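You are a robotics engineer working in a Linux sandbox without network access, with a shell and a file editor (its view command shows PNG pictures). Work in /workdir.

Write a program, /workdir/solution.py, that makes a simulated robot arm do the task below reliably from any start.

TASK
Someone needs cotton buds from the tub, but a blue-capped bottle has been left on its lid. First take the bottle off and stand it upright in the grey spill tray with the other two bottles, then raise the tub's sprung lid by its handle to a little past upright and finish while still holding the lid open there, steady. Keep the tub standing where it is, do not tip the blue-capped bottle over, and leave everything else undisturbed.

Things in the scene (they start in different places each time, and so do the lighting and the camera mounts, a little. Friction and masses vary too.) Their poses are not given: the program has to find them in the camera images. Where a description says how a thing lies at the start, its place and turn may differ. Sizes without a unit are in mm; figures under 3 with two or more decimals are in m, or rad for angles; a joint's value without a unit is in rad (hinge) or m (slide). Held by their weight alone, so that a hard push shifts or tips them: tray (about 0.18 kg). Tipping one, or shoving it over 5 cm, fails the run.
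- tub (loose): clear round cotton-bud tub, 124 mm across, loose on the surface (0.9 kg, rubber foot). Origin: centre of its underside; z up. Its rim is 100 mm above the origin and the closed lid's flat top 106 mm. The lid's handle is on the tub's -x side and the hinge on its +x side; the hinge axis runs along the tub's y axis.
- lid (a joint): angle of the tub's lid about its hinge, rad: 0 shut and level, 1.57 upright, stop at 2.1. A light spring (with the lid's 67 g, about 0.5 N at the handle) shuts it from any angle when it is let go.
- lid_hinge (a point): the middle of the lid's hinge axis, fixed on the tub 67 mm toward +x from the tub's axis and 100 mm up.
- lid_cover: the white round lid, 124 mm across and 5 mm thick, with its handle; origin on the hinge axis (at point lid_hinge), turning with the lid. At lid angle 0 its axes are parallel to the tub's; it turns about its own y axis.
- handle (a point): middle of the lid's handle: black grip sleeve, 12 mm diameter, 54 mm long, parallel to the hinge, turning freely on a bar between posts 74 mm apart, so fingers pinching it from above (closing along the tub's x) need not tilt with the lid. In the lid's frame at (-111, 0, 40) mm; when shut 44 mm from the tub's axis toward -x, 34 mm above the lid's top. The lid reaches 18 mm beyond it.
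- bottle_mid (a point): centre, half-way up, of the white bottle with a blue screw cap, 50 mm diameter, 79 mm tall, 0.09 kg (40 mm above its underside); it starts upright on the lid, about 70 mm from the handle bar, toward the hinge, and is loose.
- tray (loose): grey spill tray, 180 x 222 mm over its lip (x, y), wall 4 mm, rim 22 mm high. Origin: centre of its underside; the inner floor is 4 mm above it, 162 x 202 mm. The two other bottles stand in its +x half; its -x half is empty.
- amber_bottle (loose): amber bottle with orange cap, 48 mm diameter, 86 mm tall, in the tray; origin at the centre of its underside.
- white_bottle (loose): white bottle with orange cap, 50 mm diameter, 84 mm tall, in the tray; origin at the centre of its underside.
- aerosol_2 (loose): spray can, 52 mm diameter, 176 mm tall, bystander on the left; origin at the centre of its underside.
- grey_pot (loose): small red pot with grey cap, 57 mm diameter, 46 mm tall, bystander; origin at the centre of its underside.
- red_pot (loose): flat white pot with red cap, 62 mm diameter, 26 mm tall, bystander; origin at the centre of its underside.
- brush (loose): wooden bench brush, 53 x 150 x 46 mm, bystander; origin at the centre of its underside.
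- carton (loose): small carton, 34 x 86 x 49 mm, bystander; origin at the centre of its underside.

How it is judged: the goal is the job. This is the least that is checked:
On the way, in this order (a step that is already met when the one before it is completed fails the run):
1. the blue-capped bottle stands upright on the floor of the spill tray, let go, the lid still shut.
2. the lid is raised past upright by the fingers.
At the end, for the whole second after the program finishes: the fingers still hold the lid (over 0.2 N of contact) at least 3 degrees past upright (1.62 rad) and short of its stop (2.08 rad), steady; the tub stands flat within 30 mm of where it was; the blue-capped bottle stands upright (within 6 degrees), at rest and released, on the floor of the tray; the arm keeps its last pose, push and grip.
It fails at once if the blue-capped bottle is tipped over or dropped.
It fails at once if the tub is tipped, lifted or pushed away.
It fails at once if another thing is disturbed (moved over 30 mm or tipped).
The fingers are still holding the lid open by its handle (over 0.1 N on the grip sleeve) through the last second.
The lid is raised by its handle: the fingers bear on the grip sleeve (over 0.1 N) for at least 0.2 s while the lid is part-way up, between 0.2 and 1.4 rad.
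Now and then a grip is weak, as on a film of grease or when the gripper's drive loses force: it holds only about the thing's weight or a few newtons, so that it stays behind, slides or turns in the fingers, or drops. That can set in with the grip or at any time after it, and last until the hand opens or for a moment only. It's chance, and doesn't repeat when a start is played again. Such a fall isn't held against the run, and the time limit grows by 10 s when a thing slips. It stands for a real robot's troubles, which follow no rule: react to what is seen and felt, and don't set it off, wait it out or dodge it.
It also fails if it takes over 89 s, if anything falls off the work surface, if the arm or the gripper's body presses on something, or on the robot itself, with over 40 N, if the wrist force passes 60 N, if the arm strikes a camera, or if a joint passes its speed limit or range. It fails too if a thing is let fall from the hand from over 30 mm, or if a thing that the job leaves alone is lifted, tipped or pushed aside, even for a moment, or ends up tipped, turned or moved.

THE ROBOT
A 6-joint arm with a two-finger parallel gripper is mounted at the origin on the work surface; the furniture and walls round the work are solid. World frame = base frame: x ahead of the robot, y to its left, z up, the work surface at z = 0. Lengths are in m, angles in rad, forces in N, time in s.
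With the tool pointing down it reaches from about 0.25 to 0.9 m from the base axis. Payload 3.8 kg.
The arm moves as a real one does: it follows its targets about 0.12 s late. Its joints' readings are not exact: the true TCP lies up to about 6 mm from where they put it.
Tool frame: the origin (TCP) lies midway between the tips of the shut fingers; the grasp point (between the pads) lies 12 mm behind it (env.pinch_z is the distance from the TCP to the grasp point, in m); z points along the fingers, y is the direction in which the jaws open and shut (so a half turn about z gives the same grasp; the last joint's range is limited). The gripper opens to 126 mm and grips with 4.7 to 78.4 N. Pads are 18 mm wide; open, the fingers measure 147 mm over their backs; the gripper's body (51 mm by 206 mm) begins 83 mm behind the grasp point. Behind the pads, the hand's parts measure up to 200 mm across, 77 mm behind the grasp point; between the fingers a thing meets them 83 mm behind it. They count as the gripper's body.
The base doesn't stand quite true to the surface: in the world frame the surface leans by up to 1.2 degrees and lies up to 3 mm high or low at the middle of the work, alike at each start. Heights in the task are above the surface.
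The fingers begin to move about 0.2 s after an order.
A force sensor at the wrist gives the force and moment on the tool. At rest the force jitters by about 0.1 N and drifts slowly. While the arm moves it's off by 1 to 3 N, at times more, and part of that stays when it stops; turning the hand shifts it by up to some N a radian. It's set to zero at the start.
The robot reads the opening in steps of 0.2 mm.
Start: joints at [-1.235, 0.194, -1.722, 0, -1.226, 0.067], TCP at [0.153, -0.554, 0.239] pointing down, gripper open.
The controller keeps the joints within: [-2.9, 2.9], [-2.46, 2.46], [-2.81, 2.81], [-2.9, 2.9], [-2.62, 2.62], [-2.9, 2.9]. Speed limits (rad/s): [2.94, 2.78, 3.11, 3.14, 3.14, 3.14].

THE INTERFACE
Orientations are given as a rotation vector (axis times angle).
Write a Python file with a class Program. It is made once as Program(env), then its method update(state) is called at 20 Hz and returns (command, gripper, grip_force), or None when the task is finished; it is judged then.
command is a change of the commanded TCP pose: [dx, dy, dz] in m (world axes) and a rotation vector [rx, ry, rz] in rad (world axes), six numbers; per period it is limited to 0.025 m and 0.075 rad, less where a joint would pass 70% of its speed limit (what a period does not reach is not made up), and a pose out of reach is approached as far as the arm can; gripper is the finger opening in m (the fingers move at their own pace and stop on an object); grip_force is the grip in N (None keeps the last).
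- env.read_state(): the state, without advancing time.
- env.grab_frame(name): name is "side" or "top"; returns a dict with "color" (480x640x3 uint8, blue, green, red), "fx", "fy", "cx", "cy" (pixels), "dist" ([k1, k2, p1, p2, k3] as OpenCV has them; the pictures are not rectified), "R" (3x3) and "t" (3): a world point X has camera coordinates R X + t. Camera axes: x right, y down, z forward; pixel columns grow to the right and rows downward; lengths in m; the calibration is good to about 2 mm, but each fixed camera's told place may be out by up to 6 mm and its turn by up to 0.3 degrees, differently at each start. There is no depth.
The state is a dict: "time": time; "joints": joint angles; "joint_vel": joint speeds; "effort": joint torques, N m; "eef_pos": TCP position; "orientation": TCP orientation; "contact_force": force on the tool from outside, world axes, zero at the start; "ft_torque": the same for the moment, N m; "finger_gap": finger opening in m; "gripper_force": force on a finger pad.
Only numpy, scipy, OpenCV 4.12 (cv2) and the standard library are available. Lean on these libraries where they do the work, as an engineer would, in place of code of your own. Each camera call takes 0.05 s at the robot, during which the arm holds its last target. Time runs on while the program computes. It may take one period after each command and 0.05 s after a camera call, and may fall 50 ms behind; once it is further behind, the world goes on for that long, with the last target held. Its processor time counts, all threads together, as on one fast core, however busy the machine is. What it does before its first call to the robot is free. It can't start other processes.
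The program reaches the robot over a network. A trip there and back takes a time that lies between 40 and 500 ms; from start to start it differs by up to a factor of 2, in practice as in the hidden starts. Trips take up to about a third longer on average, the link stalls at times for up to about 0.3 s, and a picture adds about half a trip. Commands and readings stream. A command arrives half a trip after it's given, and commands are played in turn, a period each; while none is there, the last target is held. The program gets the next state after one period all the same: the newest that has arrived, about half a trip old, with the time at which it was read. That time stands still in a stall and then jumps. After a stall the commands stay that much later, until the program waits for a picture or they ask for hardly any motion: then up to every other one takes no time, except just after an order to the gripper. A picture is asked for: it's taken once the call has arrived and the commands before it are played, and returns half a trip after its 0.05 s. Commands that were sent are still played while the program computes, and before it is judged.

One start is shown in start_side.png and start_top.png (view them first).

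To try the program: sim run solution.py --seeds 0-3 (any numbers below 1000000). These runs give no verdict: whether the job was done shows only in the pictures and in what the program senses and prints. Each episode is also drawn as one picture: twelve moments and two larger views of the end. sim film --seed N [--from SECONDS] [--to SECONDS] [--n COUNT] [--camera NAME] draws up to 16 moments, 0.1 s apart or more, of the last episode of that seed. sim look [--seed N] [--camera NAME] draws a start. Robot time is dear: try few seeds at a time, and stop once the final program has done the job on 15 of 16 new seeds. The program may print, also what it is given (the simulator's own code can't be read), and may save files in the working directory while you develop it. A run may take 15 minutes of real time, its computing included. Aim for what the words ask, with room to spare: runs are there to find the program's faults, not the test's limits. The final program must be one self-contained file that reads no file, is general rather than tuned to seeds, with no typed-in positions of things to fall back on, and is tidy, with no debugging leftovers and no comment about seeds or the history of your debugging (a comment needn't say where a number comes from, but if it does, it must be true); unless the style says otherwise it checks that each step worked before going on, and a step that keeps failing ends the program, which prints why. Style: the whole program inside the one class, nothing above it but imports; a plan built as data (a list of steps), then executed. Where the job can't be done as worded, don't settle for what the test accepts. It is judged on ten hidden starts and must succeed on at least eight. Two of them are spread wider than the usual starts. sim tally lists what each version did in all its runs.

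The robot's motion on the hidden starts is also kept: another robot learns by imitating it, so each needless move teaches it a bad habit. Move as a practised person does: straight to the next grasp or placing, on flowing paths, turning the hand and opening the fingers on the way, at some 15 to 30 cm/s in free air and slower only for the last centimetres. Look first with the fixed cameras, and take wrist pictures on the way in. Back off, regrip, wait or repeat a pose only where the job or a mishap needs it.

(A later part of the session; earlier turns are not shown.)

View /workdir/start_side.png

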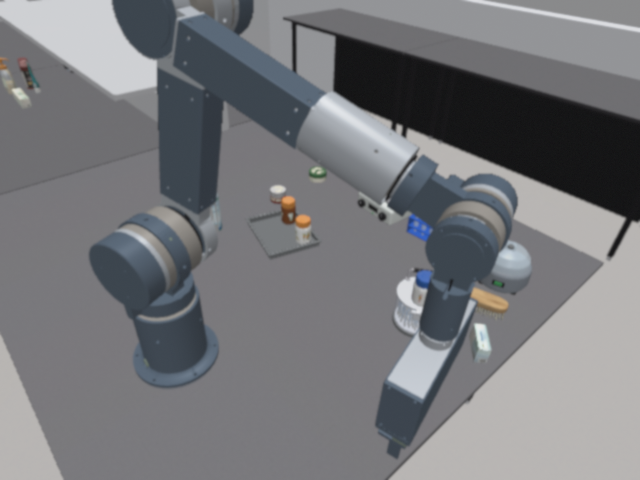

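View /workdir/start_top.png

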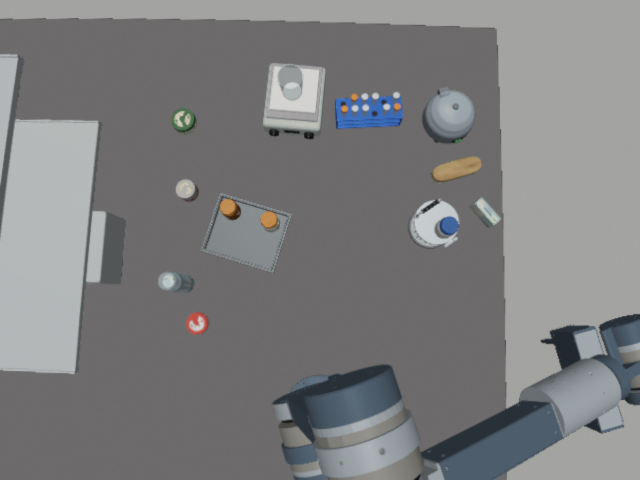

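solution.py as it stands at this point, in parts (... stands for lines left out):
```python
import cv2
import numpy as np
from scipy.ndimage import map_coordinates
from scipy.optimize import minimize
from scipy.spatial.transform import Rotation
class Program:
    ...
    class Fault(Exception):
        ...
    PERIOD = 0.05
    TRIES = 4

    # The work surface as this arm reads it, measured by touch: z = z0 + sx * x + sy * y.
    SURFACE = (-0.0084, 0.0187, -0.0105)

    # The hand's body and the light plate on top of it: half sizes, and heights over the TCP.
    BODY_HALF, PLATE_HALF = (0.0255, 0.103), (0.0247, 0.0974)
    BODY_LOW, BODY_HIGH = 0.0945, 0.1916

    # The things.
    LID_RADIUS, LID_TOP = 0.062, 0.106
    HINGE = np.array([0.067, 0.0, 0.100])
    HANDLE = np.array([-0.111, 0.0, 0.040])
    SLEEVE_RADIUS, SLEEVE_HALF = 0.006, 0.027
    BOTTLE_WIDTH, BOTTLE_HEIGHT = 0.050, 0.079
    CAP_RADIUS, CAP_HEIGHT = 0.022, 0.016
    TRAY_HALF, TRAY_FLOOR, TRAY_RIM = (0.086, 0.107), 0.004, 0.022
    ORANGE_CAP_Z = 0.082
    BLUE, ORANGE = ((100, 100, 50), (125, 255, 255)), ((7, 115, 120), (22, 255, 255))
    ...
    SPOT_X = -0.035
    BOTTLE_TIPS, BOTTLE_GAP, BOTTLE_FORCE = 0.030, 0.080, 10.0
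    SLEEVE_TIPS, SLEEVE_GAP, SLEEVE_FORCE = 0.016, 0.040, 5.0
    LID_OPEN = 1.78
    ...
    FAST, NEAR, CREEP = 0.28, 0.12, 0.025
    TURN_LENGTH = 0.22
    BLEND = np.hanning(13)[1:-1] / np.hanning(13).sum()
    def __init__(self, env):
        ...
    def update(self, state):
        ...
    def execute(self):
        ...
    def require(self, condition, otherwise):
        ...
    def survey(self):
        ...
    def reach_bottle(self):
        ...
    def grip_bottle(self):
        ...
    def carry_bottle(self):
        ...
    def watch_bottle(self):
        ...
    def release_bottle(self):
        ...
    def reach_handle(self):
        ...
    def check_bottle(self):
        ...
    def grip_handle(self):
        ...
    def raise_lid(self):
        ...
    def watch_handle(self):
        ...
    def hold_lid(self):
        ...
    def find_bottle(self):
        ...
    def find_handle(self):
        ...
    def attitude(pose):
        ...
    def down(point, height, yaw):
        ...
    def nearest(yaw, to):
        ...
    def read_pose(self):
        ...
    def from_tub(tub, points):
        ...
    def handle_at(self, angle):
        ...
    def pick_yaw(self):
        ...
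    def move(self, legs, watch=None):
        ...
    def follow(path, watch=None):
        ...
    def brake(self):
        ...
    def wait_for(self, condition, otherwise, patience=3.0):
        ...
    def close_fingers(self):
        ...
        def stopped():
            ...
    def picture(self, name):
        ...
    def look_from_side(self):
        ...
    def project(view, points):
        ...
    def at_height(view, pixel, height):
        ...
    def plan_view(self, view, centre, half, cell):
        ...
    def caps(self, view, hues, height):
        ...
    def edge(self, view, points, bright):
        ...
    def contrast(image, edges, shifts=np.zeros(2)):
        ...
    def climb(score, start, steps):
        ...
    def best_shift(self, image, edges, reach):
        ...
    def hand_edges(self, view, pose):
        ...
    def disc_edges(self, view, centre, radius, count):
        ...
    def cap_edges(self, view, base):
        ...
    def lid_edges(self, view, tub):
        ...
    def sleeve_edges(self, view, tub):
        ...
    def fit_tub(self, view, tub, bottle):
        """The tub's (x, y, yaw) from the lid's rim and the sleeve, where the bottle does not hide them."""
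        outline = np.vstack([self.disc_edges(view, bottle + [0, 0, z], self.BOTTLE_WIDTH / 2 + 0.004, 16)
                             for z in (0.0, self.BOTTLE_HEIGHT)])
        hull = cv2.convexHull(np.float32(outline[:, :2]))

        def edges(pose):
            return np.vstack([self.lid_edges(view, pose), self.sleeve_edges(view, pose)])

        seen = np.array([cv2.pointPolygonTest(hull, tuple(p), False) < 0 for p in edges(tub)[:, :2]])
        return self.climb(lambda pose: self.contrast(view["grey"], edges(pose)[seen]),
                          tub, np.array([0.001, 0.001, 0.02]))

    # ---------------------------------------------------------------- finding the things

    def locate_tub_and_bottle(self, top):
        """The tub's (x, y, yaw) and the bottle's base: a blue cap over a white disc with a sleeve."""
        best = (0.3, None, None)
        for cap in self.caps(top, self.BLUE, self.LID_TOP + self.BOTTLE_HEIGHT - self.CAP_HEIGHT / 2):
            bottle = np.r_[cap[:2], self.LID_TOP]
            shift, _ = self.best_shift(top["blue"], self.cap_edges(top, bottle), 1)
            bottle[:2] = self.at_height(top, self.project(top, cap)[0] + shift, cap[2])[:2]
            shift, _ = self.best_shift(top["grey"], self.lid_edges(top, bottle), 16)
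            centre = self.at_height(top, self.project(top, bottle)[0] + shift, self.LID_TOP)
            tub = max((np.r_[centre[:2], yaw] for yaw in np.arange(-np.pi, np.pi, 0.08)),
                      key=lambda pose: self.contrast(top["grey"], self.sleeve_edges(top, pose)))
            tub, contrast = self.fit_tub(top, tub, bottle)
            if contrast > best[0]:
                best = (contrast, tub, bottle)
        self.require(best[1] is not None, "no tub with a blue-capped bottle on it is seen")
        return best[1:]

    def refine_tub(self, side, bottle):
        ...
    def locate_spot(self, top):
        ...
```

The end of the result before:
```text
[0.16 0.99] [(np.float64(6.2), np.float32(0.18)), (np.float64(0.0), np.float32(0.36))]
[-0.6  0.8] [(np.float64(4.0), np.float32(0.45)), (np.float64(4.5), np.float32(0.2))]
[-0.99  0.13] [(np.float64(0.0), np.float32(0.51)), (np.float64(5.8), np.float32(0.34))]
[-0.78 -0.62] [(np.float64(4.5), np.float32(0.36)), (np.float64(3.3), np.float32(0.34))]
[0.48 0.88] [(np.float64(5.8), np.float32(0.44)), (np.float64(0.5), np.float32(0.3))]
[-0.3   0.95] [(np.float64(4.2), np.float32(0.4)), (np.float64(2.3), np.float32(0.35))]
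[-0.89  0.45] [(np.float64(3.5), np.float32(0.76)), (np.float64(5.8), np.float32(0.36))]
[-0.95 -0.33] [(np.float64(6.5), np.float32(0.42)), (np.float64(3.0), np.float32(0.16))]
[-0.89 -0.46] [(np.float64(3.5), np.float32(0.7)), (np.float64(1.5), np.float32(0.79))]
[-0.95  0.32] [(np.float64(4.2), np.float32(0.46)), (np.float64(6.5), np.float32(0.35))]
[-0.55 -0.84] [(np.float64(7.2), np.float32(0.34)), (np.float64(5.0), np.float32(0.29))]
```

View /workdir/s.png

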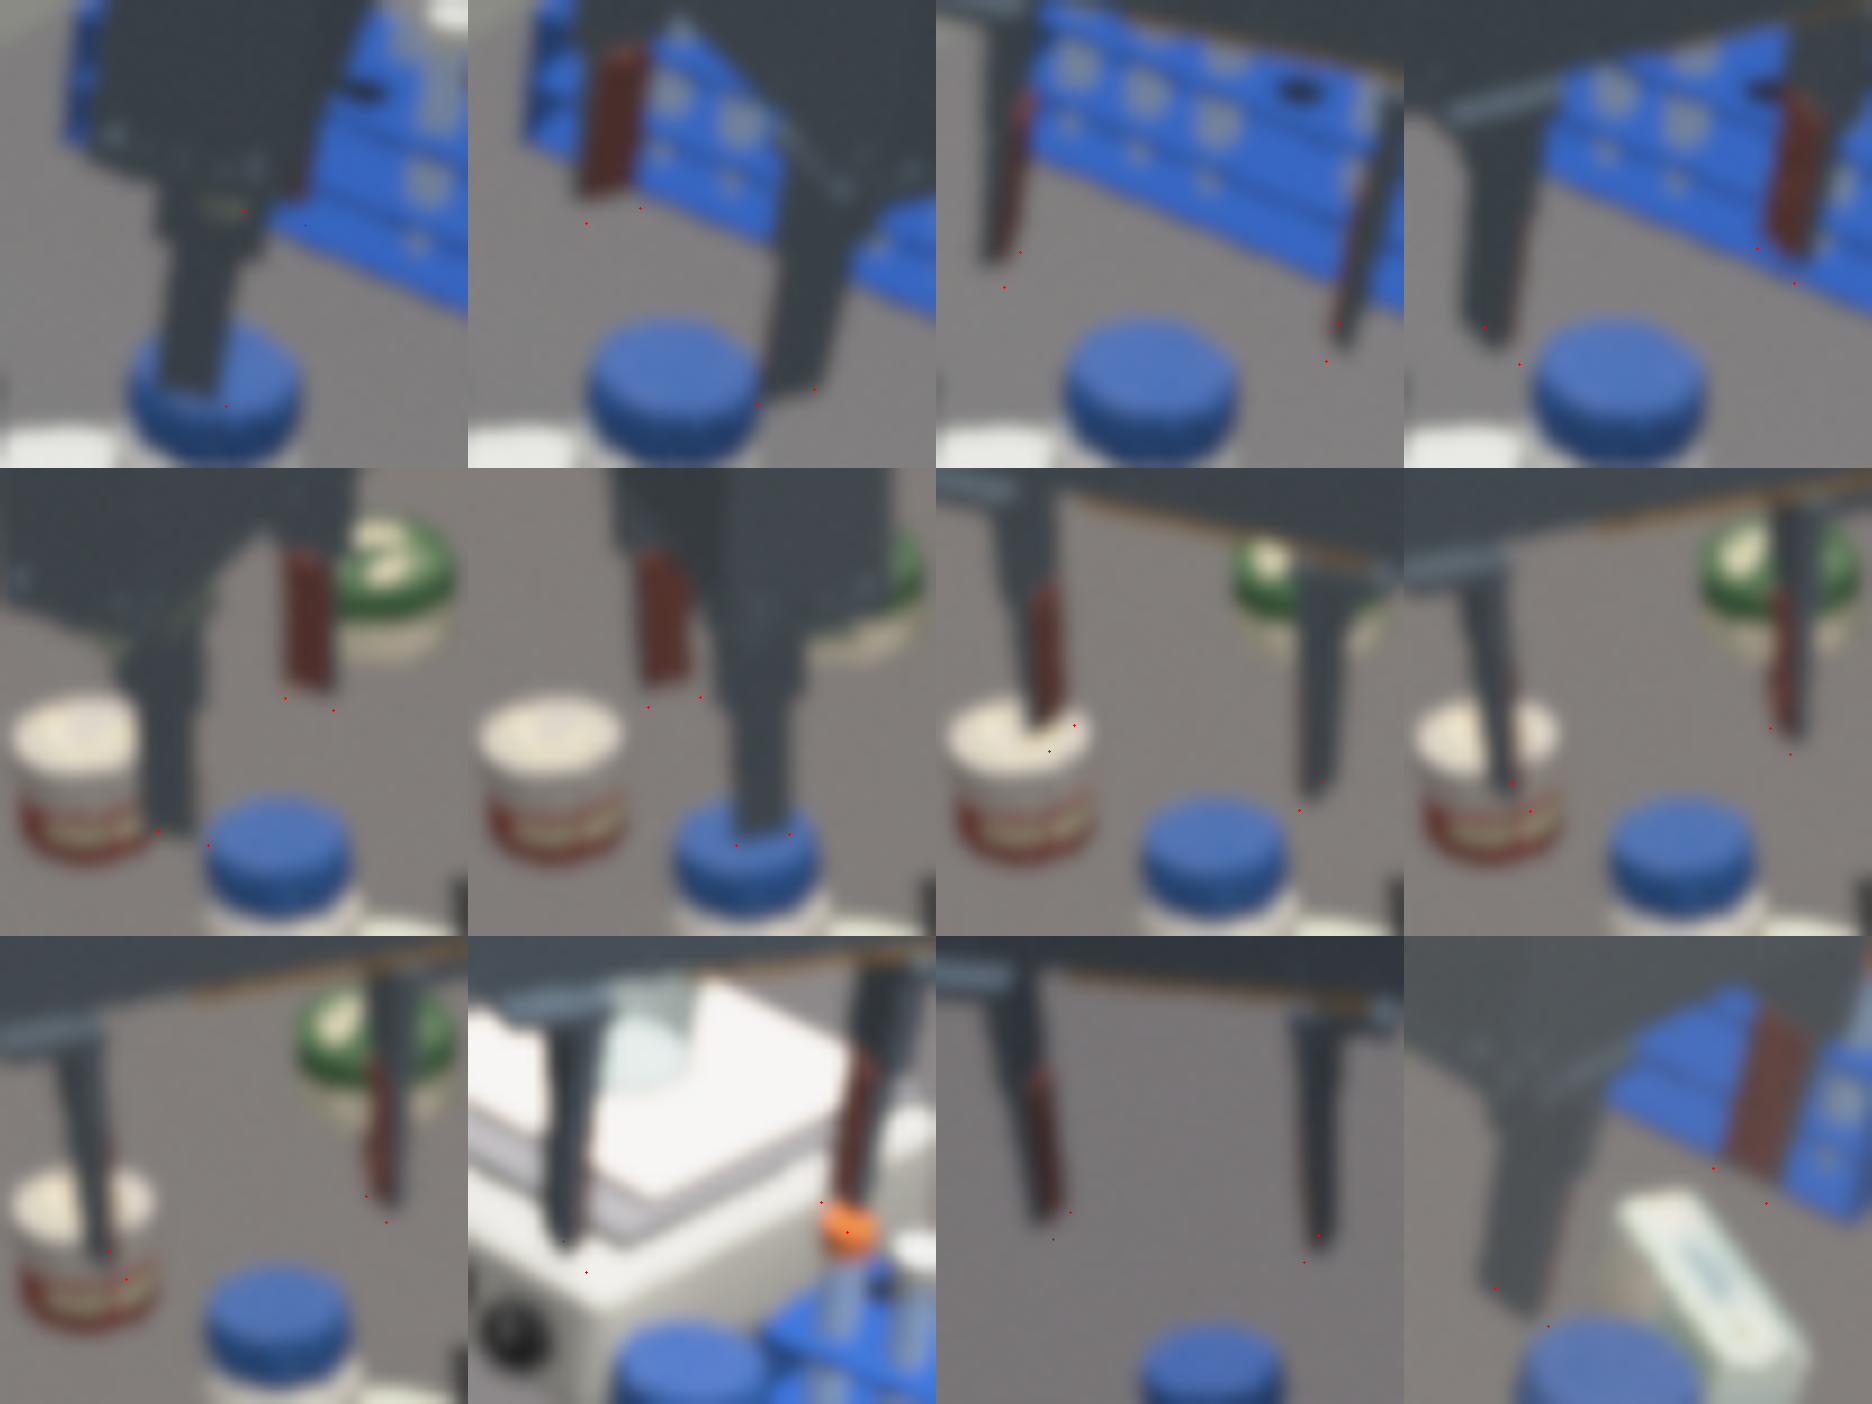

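```bash
cd /workdir; python3 - <<'E'
s=open('solution.py').read()
s=s.replace("BODY_LOW, BODY_HIGH = 0.0945, 0.1916","BODY_LOW, BODY_HIGH = 0.0897, 0.1868")
s=s.replace('''        seen = np.array([cv2.pointPolygonTest(hull, tuple(p), False) < 0 for p in edges(tub)[:, :2]])
        return self.climb(lambda pose: self.contrast(view["grey"], edges(pose)[seen]),
                          tub, np.array([0.001, 0.001, 0.02]))
''','''        start, steps = edges(tub), np.array([0.001, 0.001, 0.02])
        seen = np.array([cv2.pointPolygonTest(hull, tuple(p), False) < 0 for p in start[:, :2]])
        slopes = np.stack([edges(tub + step) - start for step in np.diag(steps)], axis=-1)[seen] / steps
        return self.climb(lambda pose: self.contrast(view["grey"], start[seen] + slopes @ (pose - tub)),
                          tub, steps)
''')
s=s.replace('''            tub = max((np.r_[centre[:2], yaw] for yaw in np.arange(-np.pi, np.pi, 0.08)),
                      key=lambda pose: self.contrast(top["grey"], self.sleeve_edges(top, pose)))
            tub, contrast = self.fit_tub(top, tub, bottle)
''','''            tubs = [np.r_[centre[:2], yaw] for yaw in np.arange(-np.pi, np.pi, 0.05)]
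            sleeve = self.HINGE + self.HANDLE + np.outer(np.linspace(-1, 1, 9), [0, self.SLEEVE_HALF, 0])
            pixels = self.project(top, [self.from_tub(tub, sleeve) for tub in tubs])
            shade = map_coordinates(top["grey"], pixels.T[::-1], order=1).reshape(len(tubs), -1).mean(axis=1)
            tub, contrast = self.fit_tub(top, tubs[np.argmin(shade)], bottle)
''')
open('solution.py','w').write(s)
E
OMP_NUM_THREADS=1 python3 off.py
cat > dbg.txt <<'E'

import pickle, time, os
Base = Program
class Program(Base):
    def __init__(s, env):
        s.log=[]; s.pics=[]; s.tag='-'; s.fn='/workdir/data/run_%d.pkl'%time.time_ns()
        class E:
            def grab_frame(_, n):
                f=env.grab_frame(n); s.pics.append({n:f,'st':env.read_state(),'tag':s.tag}); return f
            read_state=staticmethod(env.read_state)
        Base.__init__(s, E())
        def wrap(n,a):
            def g():
                s.tag=n; t=s.state['time']
                yield from a()
                st=s.state
                print('%-15s t %.2f gap %.1f gf %.1f F %s'%(n,st['time'],st['finger_gap']*1e3,st['gripper_force'],st['contact_force'].round(1)))
            return g
        s.plan=[(p[0],wrap(p[0],p[1]),*p[2:]) for p in s.plan]
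    def update(s, st):
        r=Base.update(s, st)
        s.log.append((s.tag,st,s.pose.copy(),s.gap,s.read_pose()))
        if r is None:
            s.tag='end'; s.picture('side'); s.picture('top')
            print('tub',s.tub.round(4),'spot',s.spot.round(4))
            pickle.dump(dict(log=s.log,pics=s.pics,tub=s.tub,spot=s.spot),open(s.fn,'wb')); print(s.fn)
        return r
E
cat > slow.txt <<'E'
    def grip_handle(s):
        yield from s.follow([s.pose]*6)
        for g in np.r_[np.linspace(.04,.024,8),np.arange(.024,.010,-.0003)]:
            s.gap=g; yield s.pose
        s.gap=0
        yield from s.follow([s.pose]*20)
        s.watch_handle()
E
cat solution.py dbg.txt slow.txt > dev.py; sim run dev.py --seeds 0-2
```

```text
data/q_0.pkl [ 0.5401 -0.249  -1.2198] [ 0.5541 -0.2743  0.106 ] [0.5974 0.1326 0.004 ] 0.15000000000000002 [0.78, 0.48, 0.71] 0.338
   shift [-18.1934 -11.247 ] dyaw deg -1.51 cap px [-0.27  0.73] [0.52, 0.51, 0.52, 0.46] 0.121
   shift [-19.2202 -11.3832] dyaw deg -1.4 cap px [-0.2   0.68] [0.48, 0.51, 0.52, 0.58] 0.117
   shift [-18.7341 -11.6143] dyaw deg -1.49 cap px [-0.19  0.68] [0.55, 0.51, 0.52, 0.58] 0.108
   shift [-19.084  -11.4089] dyaw deg -1.39 cap px [-0.18  0.7 ] [0.56, 0.51, 0.52, 0.58] 0.095
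data/q_1.pkl [0.5203 0.1183 2.4661] [0.5021 0.1284 0.106 ] [ 0.4689 -0.1243  0.004 ] -0.04159265358979315 [0.8, 0.54, 0.66] 0.362
   shift [-10.7827 -25.1673] dyaw deg 1.67 cap px [0.37 0.14] [0.49, 0.5, 0.51, 0.62] 0.099
   shift [-10.2605 -24.2863] dyaw deg 1.52 cap px [0.4  0.17] [0.48, 0.5, 0.51, 0.52] 0.087
   shift [-10.9902 -24.9925] dyaw deg 1.83 cap px [0.37 0.14] [0.5, 0.5, 0.51, 0.62] 0.088
   shift [-11.0756 -25.4849] dyaw deg 1.65 cap px [0.38 0.16] [0.5, 0.5, 0.51, 0.62] 0.094
data/r_1799217047035906860.pkl [ 0.6317 -0.1176  0.2206] [ 0.6501 -0.1247  0.106 ] [0.4721 0.3013 0.004 ] -0.24159265358979287 [0.68, 0.56, 0.72] 0.27
   shift [-22.1964 -18.6782] dyaw deg 1.74 cap px [-0.58  0.7 ] [0.61, 0.59, 0.72, 0.57] 0.096
data/r_1799217048572576891.pkl [0.4266 0.2266 2.4572] [0.4081 0.2485 0.106 ] [ 0.5061 -0.0979  0.004 ] -0.24159265358979287 [0.74, 0.57, 0.74] 0.284
   shift [-12.2554 -26.3039] dyaw deg -0.43 cap px [ 0.11 -0.05] [0.53, 0.54, 0.62, 0.56] 0.088
data/r_1799217049552463282.pkl [ 0.4979 -0.2982 -0.7852] [ 0.5217 -0.3155  0.106 ] [0.4671 0.1619 0.004 ] 0.2 [0.76, 0.58, 0.75] 0.282
   shift [-16.0502 -15.1267] dyaw deg 0.55 cap px [-0.47  0.86] [0.46, 0.54, 0.57, 0.55] 0.092
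seed 0: ran (21.8 s, 0.09 s of it while the program computed)
  peaks (forces smoothed over 0.04 s; joint_speed as a share of its limit): {'wrist_N': 7.73, 'joint_speed': 0.22}
  printed:
    survey          t 0.38 gap 126.1 gf 0.0 F [-0.  -0.   0.1]
    reach bottle    t 3.26 gap 80.0 gf 0.0 F [-3.2 -1.  -0.2]
    grip bottle     t 5.38 gap 48.5 gf 10.0 F [-3.9 -0.9 -0. ]
    carry bottle    t 8.64 gap 48.2 gf 10.0 F [-5.1 -4.2 -2.3]
    release bottle  t 9.23 gap 65.5 gf 0.0 F [-5.2 -2.8 -0.1]
    reach handle    t 11.97 gap 40.1 gf 0.0 F [-4.8 -3.9 -1.2]
    check bottle    t 12.49 gap 40.1 gf 0.0 F [-5.3 -3.1  0.2]
    grip handle     t 16.54 gap 11.4 gf 4.9 F [-5.4 -0.6  0.6]
    raise lid       t 18.78 gap 11.5 gf 5.0 F [-5.7 -3.7  3.5]
    hold lid        t 19.48 gap 11.2 gf 4.9 F [-2.3 -4.1  5.8]
    Done: the bottle stands in the tray and the lid is held open.
    tub [ 0.5213 -0.2609 -1.2322] spot [0.5787 0.1207 0.004 ]
    /workdir/data/run_1799217566228532657.pkl
seed 1: ran (21.95 s, 0.13 s of it while the program computed)
  peaks (forces smoothed over 0.04 s; joint_speed as a share of its limit): {'wrist_N': 7.23, 'joint_speed': 0.25}
  printed:
    survey          t 0.33 gap 126.1 gf 0.0 F [ 0.1 -0.1 -0.1]
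    reach bottle    t 4.22 gap 80.0 gf 0.0 F [ 0.9  3.3 -0.4]
    grip bottle     t 6.44 gap 44.9 gf 8.9 F [0.9 3.4 0.1]
    carry bottle    t 9.18 gap 44.9 gf 8.9 F [ 1.3  3.8 -1.1]
    release bottle  t 9.78 gap 62.1 gf 0.0 F [1.1 3.3 0.4]
    reach handle    t 12.13 gap 40.1 gf 0.0 F [-0.7  5.4 -1. ]
    check bottle    t 12.62 gap 40.1 gf 0.0 F [-0.9  5.2  0.5]
    grip handle     t 16.69 gap 11.7 gf 5.0 F [0.5 3.4 0.8]
    raise lid       t 18.93 gap 11.7 gf 5.0 F [-2.7  3.9  7.2]
    hold lid        t 19.63 gap 11.0 gf 4.8 F [-3.1  5.2  5.8]
    Done: the bottle stands in the tray and the lid is held open.
    tub [0.5099 0.0929 2.4808] spot [ 0.4585 -0.1497  0.004 ]
    /workdir/data/run_1799217566194062447.pkl
seed 2: ran (21.72 s, 0.07 s of it while the program computed)
  peaks (forces smoothed over 0.04 s; joint_speed as a share of its limit): {'wrist_N': 10.38, 'joint_speed': 0.27}
  printed:
    survey          t 0.34 gap 126.1 gf 0.0 F [-0.1 -0.   0. ]
    reach bottle    t 3.53 gap 80.0 gf 0.0 F [0.6 0.6 0.2]
    grip bottle     t 5.68 gap 48.8 gf 9.9 F [-0.1  0.4  0.4]
    carry bottle    t 8.60 gap 48.8 gf 9.9 F [ 0.6  0.6 -2.5]
    release bottle  t 9.18 gap 62.8 gf 0.0 F [ 0.2  0.6 -0.3]
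    reach handle    t 11.90 gap 40.1 gf 0.0 F [-0.7 -0.8  0.8]
    check bottle    t 12.42 gap 40.1 gf 0.0 F [-0.1 -0.6  0.2]
    grip handle     t 16.48 gap 12.0 gf 5.0 F [ 3.3 -1.5  0.4]
    raise lid       t 18.73 gap 11.7 gf 5.0 F [ 1.2 -4.3  9.6]
    hold lid        t 19.43 gap 11.9 gf 5.0 F [ 1.4 -4.2  6.6]
    Done: the bottle stands in the tray and the lid is held open.
    tub [ 0.5023 -0.1436 -0.2687] spot [0.521  0.1474 0.004 ]
    /workdir/data/run_1799217565899098338.pkl
seed 0 drawn, picture: /workdir/pics/film_14_0.png
seed 1 drawn, picture: /workdir/pics/film_14_1.png
seed 2 drawn, picture: /workdir/pics/film_14_2.png
3 run
```

```bash
cd /workdir; cat > lg.py <<'E'
import pickle,sys,glob,numpy as np
np.set_printoptions(precision=1,suppress=True,linewidth=200)
n=int(sys.argv[1]);tags=sys.argv[2].split(',');k=int(sys.argv[3])
for fn in sorted(glob.glob('data/run_*.pkl'))[-n:]:
    d=pickle.load(open(fn,'rb'));y=d['tub'][2];R=np.array([[np.cos(y),np.sin(y),0],[-np.sin(y),np.cos(y),0],[0,0,1]]);print(fn,d['tub']*[1e3,1e3,57.3])
    L=[l for l in d['log'] if l[0] in tags];f0=np.mean([l[1]['contact_force'] for l in L[4:8]],0)
    for t,st,p,g,rp in L[::k]: print(t,'%.2f'%st['time'],'gap %.1f gf %.1f'%(st['finger_gap']*1e3,st['gripper_force']),R@(st['contact_force']-f0),R@(rp[:3]-[*d['tub'][:2],0])*1e3,R@(p[:3]-[*d['tub'][:2],0])*1e3)
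E
python3 lg.py 3 "grip handle,raise lid,hold lid" 3
```

View /workdir/pics/film_14_2.png

```text
data/run_1799217565899098338.pkl [ 502.3 -143.6  -15.4]
grip handle 11.95 gap 40.1 gf 0.0 [0.3 0.5 1.3] [-42.7   0.3 124. ] [-44.  -0. 124.]
grip handle 12.57 gap 40.1 gf 0.0 [ 0.3  0.3 -0.3] [-42.7   0.1 124. ] [-44.  -0. 124.]
grip handle 12.72 gap 40.1 gf 0.0 [0.  0.1 0. ] [-42.7  -0.2 124. ] [-44.  -0. 124.]
grip handle 12.88 gap 40.1 gf 0.0 [-0.   0.  -0.1] [-42.7  -0.3 124. ] [-44.  -0. 124.]
grip handle 13.03 gap 40.1 gf 0.0 [ 0.1  0.1 -0.2] [-42.7  -0.3 124. ] [-44.  -0. 124.]
grip handle 13.18 gap 40.1 gf 0.0 [ 0.  0. -0.] [-42.7  -0.3 124. ] [-44.  -0. 124.]
grip handle 13.30 gap 38.7 gf 0.0 [-0.4  0.4  0.1] [-43.2  -0.3 123.7] [-44.  -0. 124.]
grip handle 13.47 gap 31.6 gf 0.0 [-0.1  0.1 -0.1] [-43.4  -0.3 123.6] [-44.  -0. 124.]
grip handle 13.62 gap 24.9 gf 1.8 [ 3.7 -0.1 -0.2] [-42.5  -0.3 123.6] [-44.  -0. 124.]
grip handle 13.77 gap 23.6 gf 1.3 [ 2.9 -0.7 -0.6] [-42.6  -0.3 123.6] [-44.  -0. 124.]
grip handle 13.93 gap 22.5 gf 1.7 [ 3.8 -0.  -0.4] [-42.5  -0.3 123.6] [-44.  -0. 124.]
grip handle 14.07 gap 21.7 gf 1.8 [ 3.8 -0.1 -0.3] [-42.5  -0.3 123.6] [-44.  -0. 124.]
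grip handle 14.22 gap 20.8 gf 1.8 [ 3.8 -0.  -0.3] [-42.5  -0.3 123.6] [-44.  -0. 124.]
grip handle 14.38 gap 20.0 gf 1.8 [ 3.8  0.  -0.3] [-42.5  -0.3 123.6] [-44.  -0. 124.]
grip handle 14.52 gap 19.1 gf 1.9 [ 4.1  0.1 -0.5] [-42.5  -0.3 123.6] [-44.  -0. 124.]
grip handle 14.68 gap 18.1 gf 1.8 [ 3.8  0.3 -0.3] [-42.5  -0.3 123.6] [-44.  -0. 124.]
grip handle 14.83 gap 17.2 gf 1.8 [ 3.9  0.2 -0.2] [-42.5  -0.3 123.6] [-44.  -0. 124.]
grip handle 14.97 gap 16.3 gf 1.9 [ 4.1  0.2 -0.2] [-42.5  -0.3 123.6] [-44.  -0. 124.]
grip handle 15.11 gap 15.5 gf 1.9 [ 3.8  0.3 -0.2] [-42.5  -0.3 123.6] [-44.  -0. 124.]
grip handle 15.27 gap 14.4 gf 1.9 [ 4.1  0.2 -0.2] [-42.5  -0.3 123.6] [-44.  -0. 124.]
grip handle 15.43 gap 13.6 gf 1.8 [3.9 0.2 0.1] [-42.5  -0.3 123.6] [-44.  -0. 124.]
grip handle 15.57 gap 12.7 gf 1.8 [3.6 0.4 0.1] [-42.5  -0.3 123.6] [-44.  -0. 124.]
grip handle 15.73 gap 11.9 gf 5.0 [3.9 0.3 0.3] [-42.5  -0.3 123.6] [-44.  -0. 124.]
grip handle 15.86 gap 11.9 gf 5.0 [3.7 0.3 0.1] [-42.5  -0.3 123.6] [-44.  -0. 124.]
grip handle 16.02 gap 12.0 gf 5.0 [3.9 0.1 0.3] [-42.5  -0.3 123.6] [-44.  -0. 124.]
grip handle 16.18 gap 12.0 gf 5.0 [3.7 0.4 0.1] [-42.5  -0.3 123.6] [-44.  -0. 124.]
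grip handle 16.33 gap 12.0 gf 5.0 [3.7 0.4 0.1] [-42.5  -0.3 123.6] [-44.  -0. 124.]
raise lid 16.48 gap 12.0 gf 5.0 [3.8 0.4 0.2] [-42.5  -0.3 123.6] [-44.   -0.  124.1]
raise lid 16.62 gap 12.0 gf 5.0 [3.8 0.4 0. ] [-42.5  -0.3 123.6] [-42.9  -0.  126.5]
raise lid 16.77 gap 12.0 gf 5.0 [ 3.9  0.3 -0. ] [-42.5  -0.3 123.6] [-38.3  -0.  135.9]
raise lid 16.79 gap 12.0 gf 5.0 [4.  0.3 0.1] [-42.5  -0.3 123.6] [-29.8  -0.  150.2]
raise lid 17.08 gap 12.0 gf 5.0 [3.7 0.4 0.1] [-42.5  -0.3 123.6] [-18.6  -0.  164.2]
raise lid 17.23 gap 11.9 gf 5.0 [ 2.7  0.9 -2.8] [-43.5  -0.4 125.3] [ -5.4  -0.  176.2]
raise lid 17.37 gap 12.0 gf 5.0 [ 2.9  1.7 -2.8] [-37.5  -0.  135.7] [  9.5   0.  186.2]
raise lid 17.53 gap 11.9 gf 5.0 [ 2.9  0.7 -2.3] [-24.6   0.  154.6] [ 25.7   0.  193.7]
raise lid 17.68 gap 11.9 gf 5.0 [ 1.6 -0.8 -3.3] [-11.7  -0.  171.7] [ 42.8   0.  198.7]
raise lid 17.82 gap 11.9 gf 5.0 [ 2.2  0.3 -3. ] [  1.3  -0.  182.8] [ 60.5  -0.  201.1]
raise lid 17.98 gap 11.9 gf 5.0 [ 0.3 -0.4 -2.6] [ 16.6  -0.1 190. ] [ 78.4  -0.  200.7]
raise lid 18.12 gap 11.9 gf 4.9 [ 0.3 -0.7 -2.6] [ 31.9  -0.2 195.9] [ 96.   -0.  197.6]
raise lid 18.28 gap 11.7 gf 5.0 [-0.1 -1.3 -0.7] [ 50.2  -0.3 200.4] [112.6   0.  192.1]
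raise lid 18.42 gap 11.7 gf 5.0 [-1.7 -2.3  5.2] [ 66.3  -0.4 202.5] [124.5   0.  186.7]
raise lid 18.57 gap 11.7 gf 5.0 [-0.5 -2.   9.3] [ 85.4  -0.4 202.4] [128.8   0.  184.5]
hold lid 18.73 gap 11.7 gf 5.0 [ 2.4 -2.9  9.3] [104.5  -0.5 198.8] [129.2   0.  184.3]
hold lid 18.87 gap 11.7 gf 5.0 [ 3.6 -3.5  7.3] [119.3  -0.6 193.2] [129.2   0.  184.3]
hold lid 18.97 gap 11.9 gf 5.0 [ 3.  -2.4  6.8] [126.5  -0.6 189.3] [129.2   0.  184.3]
hold lid 19.18 gap 11.9 gf 5.0 [ 2.7 -2.7  6.7] [131.6  -0.6 185.9] [129.2   0.  184.3]
hold lid 19.32 gap 11.9 gf 5.0 [ 2.4 -2.7  6.5] [131.6  -0.6 185.9] [129.2   0.  184.3]
data/run_1799217566194062447.pkl [509.9  92.9 142.1]
grip handle 12.18 gap 40.1 gf 0.0 [ 0.3 -0.1 -0.4] [-44.7  -1.3 124.1] [-44.  -0. 124.]
grip handle 12.79 gap 40.1 gf 0.0 [ 0.2 -0.1  0.1] [-44.7  -1.3 124.1] [-44.  -0. 124.]
grip handle 12.94 gap 40.1 gf 0.0 [ 0.  -0.   0.1] [-44.7  -1.3 124.1] [-44.  -0. 124.]
grip handle 13.09 gap 40.1 gf 0.0 [ 0.1 -0.5  0.1] [-44.7  -1.2 124. ] [-44.  -0. 124.]
grip handle 13.24 gap 40.1 gf 0.0 [-0.   0.1 -0. ] [-44.3  -0.8 123.6] [-44.  -0. 124.]
grip handle 13.38 gap 40.1 gf 0.0 [ 0.2 -0.1  0. ] [-44.3  -0.8 123.6] [-44.  -0. 124.]
grip handle 13.53 gap 37.3 gf 0.0 [ 0.  -0.  -0.1] [-44.3  -0.8 123.6] [-44.  -0. 124.]
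grip handle 13.68 gap 30.4 gf 0.0 [-0.  -0.1 -0.1] [-44.3  -0.8 123.6] [-44.  -0. 124.]
grip handle 13.84 gap 24.6 gf 0.0 [ 0.   0.1 -0.2] [-44.3  -0.8 123.6] [-44.  -0. 124.]
grip handle 13.97 gap 23.4 gf 0.0 [-0.3 -0.   0. ] [-44.3  -0.8 123.6] [-44.  -0. 124.]
grip handle 14.14 gap 22.4 gf 0.0 [ 0.2  0.1 -0. ] [-44.3  -0.8 123.6] [-44.  -0. 124.]
grip handle 14.29 gap 21.5 gf 0.0 [ 0.1 -0.3  0.1] [-44.3  -0.8 123.6] [-44.  -0. 124.]
grip handle 14.44 gap 20.6 gf 0.0 [ 0.1  0.1 -0.3] [-44.3  -0.8 123.6] [-44.  -0. 124.]
grip handle 14.57 gap 19.8 gf 0.0 [ 0.1 -0.  -0. ] [-44.3  -0.8 123.6] [-44.  -0. 124.]
grip handle 14.74 gap 18.7 gf 0.0 [0.1 0.1 0.1] [-44.3  -0.8 123.6] [-44.  -0. 124.]
grip handle 14.88 gap 17.9 gf 0.0 [ 0.  -0.1 -0.1] [-44.3  -0.8 123.6] [-44.  -0. 124.]
grip handle 15.03 gap 17.0 gf 0.0 [-0.1  0.1 -0.1] [-44.3  -0.8 123.6] [-44.  -0. 124.]
grip handle 15.18 gap 16.2 gf 0.8 [-1.5  0.3  0.1] [-44.3  -0.8 123.6] [-44.  -0. 124.]
grip handle 15.34 gap 15.1 gf 1.1 [-2.2  0.3  0. ] [-44.3  -0.8 123.6] [-44.  -0. 124.]
grip handle 15.48 gap 14.3 gf 1.1 [-2.2  0.4  0.2] [-44.3  -0.8 123.6] [-44.  -0. 124.]
grip handle 15.63 gap 13.4 gf 1.0 [-2.1  0.4 -0. ] [-44.3  -0.8 123.6] [-44.  -0. 124.]
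grip handle 15.78 gap 12.6 gf 1.0 [-1.9  0.4 -0. ] [-44.3  -0.8 123.6] [-44.  -0. 124.]
grip handle 15.92 gap 11.9 gf 1.8 [-2.1  0.1  0.2] [-44.3  -0.8 123.6] [-44.  -0. 124.]
grip handle 16.08 gap 11.7 gf 5.0 [-2.3  0.3  0.2] [-44.3  -0.8 123.6] [-44.  -0. 124.]
grip handle 16.24 gap 11.7 gf 5.0 [-2.1  0.4  0.4] [-44.3  -0.8 123.6] [-44.  -0. 124.]
grip handle 16.38 gap 11.7 gf 5.0 [-2.3  0.3  0.2] [-44.3  -0.8 123.6] [-44.  -0. 124.]
grip handle 16.54 gap 11.7 gf 5.0 [-2.1  0.5  0.4] [-44.3  -0.8 123.7] [-44.  -0. 124.]
raise lid 16.69 gap 11.7 gf 5.0 [-2.2  0.4  0.4] [-44.3  -0.8 123.6] [-44.   -0.  124.1]
raise lid 16.83 gap 11.7 gf 5.0 [-2.2  0.4  0.1] [-44.3  -0.8 123.6] [-42.9  -0.  126.5]
raise lid 16.98 gap 11.7 gf 5.0 [-2.2  0.4  0.1] [-44.3  -0.8 123.6] [-38.3  -0.  135.9]
raise lid 17.14 gap 11.7 gf 5.0 [-2.2  0.4  0.2] [-44.3  -0.8 123.6] [-29.8   0.  150.2]
raise lid 17.29 gap 11.7 gf 5.0 [-1.3  0.5 -1.4] [-44.3  -0.8 123.9] [-18.6  -0.  164.2]
raise lid 17.44 gap 11.7 gf 5.0 [-0.6 -2.  -1.2] [-39.7  -0.5 133.7] [ -5.4  -0.  176.2]
raise lid 17.57 gap 11.7 gf 5.0 [ 2.2 -1.5 -3.1] [-30.8  -0.5 148.5] [  9.5  -0.  186.2]
raise lid 17.73 gap 11.7 gf 5.0 [ 2.  -1.  -3.2] [-18.4  -0.8 164.4] [ 25.7  -0.  193.7]
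raise lid 17.88 gap 11.7 gf 5.0 [ 0.7 -0.9 -3.1] [ -5.1  -1.  176.5] [ 42.8  -0.  198.7]
raise lid 18.04 gap 11.7 gf 5.0 [ 1.2 -0.9 -4.6] [ 10.6  -1.2 186.8] [ 60.5   0.  201.1]
raise lid 18.19 gap 11.7 gf 5.0 [-0.1 -0.8 -3.9] [ 26.8  -1.2 194.1] [ 78.4  -0.  200.7]
raise lid 18.34 gap 11.7 gf 5.0 [-0.4 -1.2 -4.9] [ 43.8  -1.1 198.9] [ 96.   -0.  197.6]
raise lid 18.48 gap 11.7 gf 5.0 [-0.4 -0.1 -5.4] [ 60.6  -1.1 200.9] [112.6  -0.  192.1]
raise lid 18.64 gap 11.7 gf 5.0 [-2.6 -0.5 -6.4] [ 79.7  -0.5 200.3] [124.5   0.  186.7]
raise lid 18.79 gap 11.7 gf 5.0 [-1.5 -0.6 -6.4] [ 97.9   1.  196.9] [128.8   0.  184.5]
hold lid 18.93 gap 11.7 gf 5.0 [0.6 2.  6.7] [113.1  -0.1 192.4] [129.2   0.  184.3]
hold lid 19.07 gap 11.4 gf 4.5 [1.7 1.3 4.4] [124.5  -0.5 187.7] [129.2   0.  184.3]
hold lid 19.23 gap 11.0 gf 4.8 [1.6 0.5 5.4] [129.3  -0.7 184.9] [129.2   0.  184.3]
hold lid 19.39 gap 11.0 gf 4.8 [1.6 1.1 5.3] [129.6  -0.8 184.7] [129.2   0.  184.3]
hold lid 19.53 gap 11.0 gf 4.8 [1.6 1.1 5.5] [129.6  -0.8 184.7] [129.2   0.  184.3]
data/run_1799217566228532657.pkl [ 521.3 -260.9  -70.6]
grip handle 12.00 gap 40.1 gf 0.0 [ 1.3  0.1 -1.5] [-43.2   0.2 124.2] [-44.   0. 124.]
grip handle 12.64 gap 40.1 gf 0.0 [0.  0.  0.1] [-43.2   0.3 124.1] [-44.   0. 124.]
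grip handle 12.80 gap 40.1 gf 0.0 [-0.1  0.1  0.1] [-43.2   0.3 124.1] [-44.   0. 124.]
grip handle 12.94 gap 40.1 gf 0.0 [ 0.   0.  -0.1] [-43.2   0.3 124.1] [-44.   0. 124.]
grip handle 13.10 gap 40.1 gf 0.0 [-0.   0.3 -0.2] [-43.6  -0.2 123.7] [-44.   0. 124.]
grip handle 13.25 gap 40.1 gf 0.0 [0.2 0.2 0.1] [-43.7  -0.3 123.7] [-44.   0. 124.]
grip handle 13.39 gap 37.3 gf 0.0 [0.2 0.3 0.1] [-43.7  -0.3 123.7] [-44.   0. 124.]
grip handle 13.55 gap 30.4 gf 0.0 [ 0.2  0.2 -0. ] [-43.7  -0.3 123.7] [-44.   0. 124.]
grip handle 13.70 gap 24.6 gf 0.0 [ 0.2  0.3 -0. ] [-43.7  -0.3 123.7] [-44.   0. 124.]
grip handle 13.83 gap 23.4 gf 0.0 [ 0.1  0.  -0. ] [-43.7  -0.3 123.7] [-44.   0. 124.]
grip handle 14.00 gap 22.5 gf 0.0 [ 0.1  0.3 -0. ] [-43.7  -0.3 123.7] [-44.   0. 124.]
grip handle 14.13 gap 21.7 gf 0.0 [ 0.2  0.2 -0.1] [-43.7  -0.3 123.7] [-44.   0. 124.]
grip handle 14.30 gap 20.6 gf 0.0 [0.1 0.3 0. ] [-43.7  -0.3 123.7] [-44.   0. 124.]
grip handle 14.44 gap 19.8 gf 0.0 [ 0.1  0.2 -0. ] [-43.7  -0.3 123.7] [-44.   0. 124.]
grip handle 14.60 gap 18.9 gf 0.0 [0.  0.3 0.1] [-43.7  -0.3 123.7] [-44.   0. 124.]
grip handle 14.73 gap 18.1 gf 0.1 [0.  0.2 0.1] [-43.7  -0.3 123.7] [-44.   0. 124.]
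grip handle 14.91 gap 17.0 gf 1.1 [-2.1  0.3  0.2] [-43.7  -0.3 123.6] [-44.   0. 124.]
grip handle 15.05 gap 16.2 gf 1.1 [-2.   0.5  0.4] [-43.7  -0.3 123.6] [-44.   0. 124.]
grip handle 15.20 gap 15.3 gf 1.1 [-1.9  0.3  0.3] [-43.7  -0.3 123.7] [-44.   0. 124.]
grip handle 15.34 gap 14.4 gf 1.1 [-2.   0.4  0.2] [-43.7  -0.3 123.6] [-44.   0. 124.]
grip handle 15.50 gap 13.6 gf 1.0 [-1.6  0.7  0.1] [-43.7  -0.3 123.6] [-44.   0. 124.]
grip handle 15.65 gap 12.7 gf 0.8 [-1.1  0.7  0. ] [-43.7  -0.3 123.7] [-44.   0. 124.]
grip handle 15.80 gap 11.7 gf 1.2 [-1.5  0.7  0. ] [-43.7  -0.3 123.7] [-44.   0. 124.]
grip handle 15.94 gap 11.4 gf 4.9 [-2.6  0.8  0.5] [-43.7  -0.3 123.7] [-44.   0. 124.]
grip handle 16.10 gap 11.4 gf 4.9 [-2.5  1.   0.7] [-43.7  -0.3 123.7] [-44.   0. 124.]
grip handle 16.25 gap 11.4 gf 4.9 [-2.5  0.8  0.5] [-43.7  -0.3 123.7] [-44.   0. 124.]
grip handle 16.40 gap 11.4 gf 4.9 [-2.5  0.6  0.5] [-43.7  -0.3 123.7] [-44.   0. 124.]
raise lid 16.54 gap 11.4 gf 4.9 [-2.5  0.7  0.6] [-43.7  -0.3 123.6] [-44.   -0.  124.1]
raise lid 16.70 gap 11.4 gf 4.9 [-2.5  0.8  0.6] [-43.7  -0.3 123.7] [-42.9  -0.  126.5]
raise lid 16.83 gap 11.4 gf 4.9 [-2.6  0.7  0.5] [-43.7  -0.3 123.6] [-38.3   0.  135.9]
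raise lid 16.99 gap 11.4 gf 4.9 [-2.5  0.7  0.7] [-43.7  -0.3 123.7] [-29.8   0.  150.2]
raise lid 17.12 gap 11.4 gf 4.9 [-2.8  1.4  1.4] [-43.2  -0.7 123.7] [-18.6  -0.  164.2]
raise lid 17.29 gap 11.5 gf 5.0 [-3.6  1.  -0.2] [-40.8  -3.2 129.4] [ -5.4   0.  176.2]
raise lid 17.44 gap 11.5 gf 5.0 [-1.8 -2.6 -0.6] [-30.3  -1.2 147.1] [  9.5   0.  186.2]
raise lid 17.59 gap 11.4 gf 5.0 [ 0.5 -1.5 -3.2] [-17.4   0.1 163.6] [ 25.7  -0.  193.7]
raise lid 17.73 gap 11.4 gf 5.2 [ 1.1 -0.8 -4.1] [ -4.5   0.5 178. ] [ 42.8   0.  198.7]
raise lid 17.89 gap 11.4 gf 5.2 [ 0.2  1.5 -4.2] [ 11.2   0.7 189.8] [ 60.5   0.  201.1]
raise lid 18.05 gap 11.4 gf 5.3 [ 0.8  0.  -4.4] [ 27.7  -0.1 195. ] [ 78.4  -0.  200.7]
raise lid 18.18 gap 11.4 gf 5.3 [ 0.9 -0.1 -6.3] [ 41.3  -0.1 198.2] [ 96.   -0.  197.6]
raise lid 18.35 gap 11.4 gf 5.3 [-0.2  0.9 -5.4] [ 61.8  -0.1 200.8] [112.6  -0.  192.1]
raise lid 18.50 gap 11.4 gf 5.4 [-1.5 -0.1 -7.5] [ 79.5  -0.2 200.1] [124.5  -0.  186.7]
raise lid 18.65 gap 11.4 gf 5.4 [-2.7  0.1 -8.1] [ 97.   -0.2 196.8] [128.8  -0.  184.5]
hold lid 18.78 gap 11.5 gf 5.0 [ 0.3 -0.6  3.4] [112.4  -0.  192.6] [129.2  -0.  184.3]
hold lid 18.95 gap 11.4 gf 4.6 [1.6 2.6 5.1] [126.5   0.2 188.2] [129.2  -0.  184.3]
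hold lid 19.10 gap 11.2 gf 4.9 [3.  2.5 7.1] [130.6  -0.  185.9] [129.2  -0.  184.3]
hold lid 19.23 gap 11.2 gf 4.9 [1.8 2.5 6.3] [131.   -0.  185.8] [129.2  -0.  184.3]
hold lid 19.39 gap 11.2 gf 4.9 [1.9 2.5 6.1] [131.   -0.  185.8] [129.2  -0.  184.3]
```

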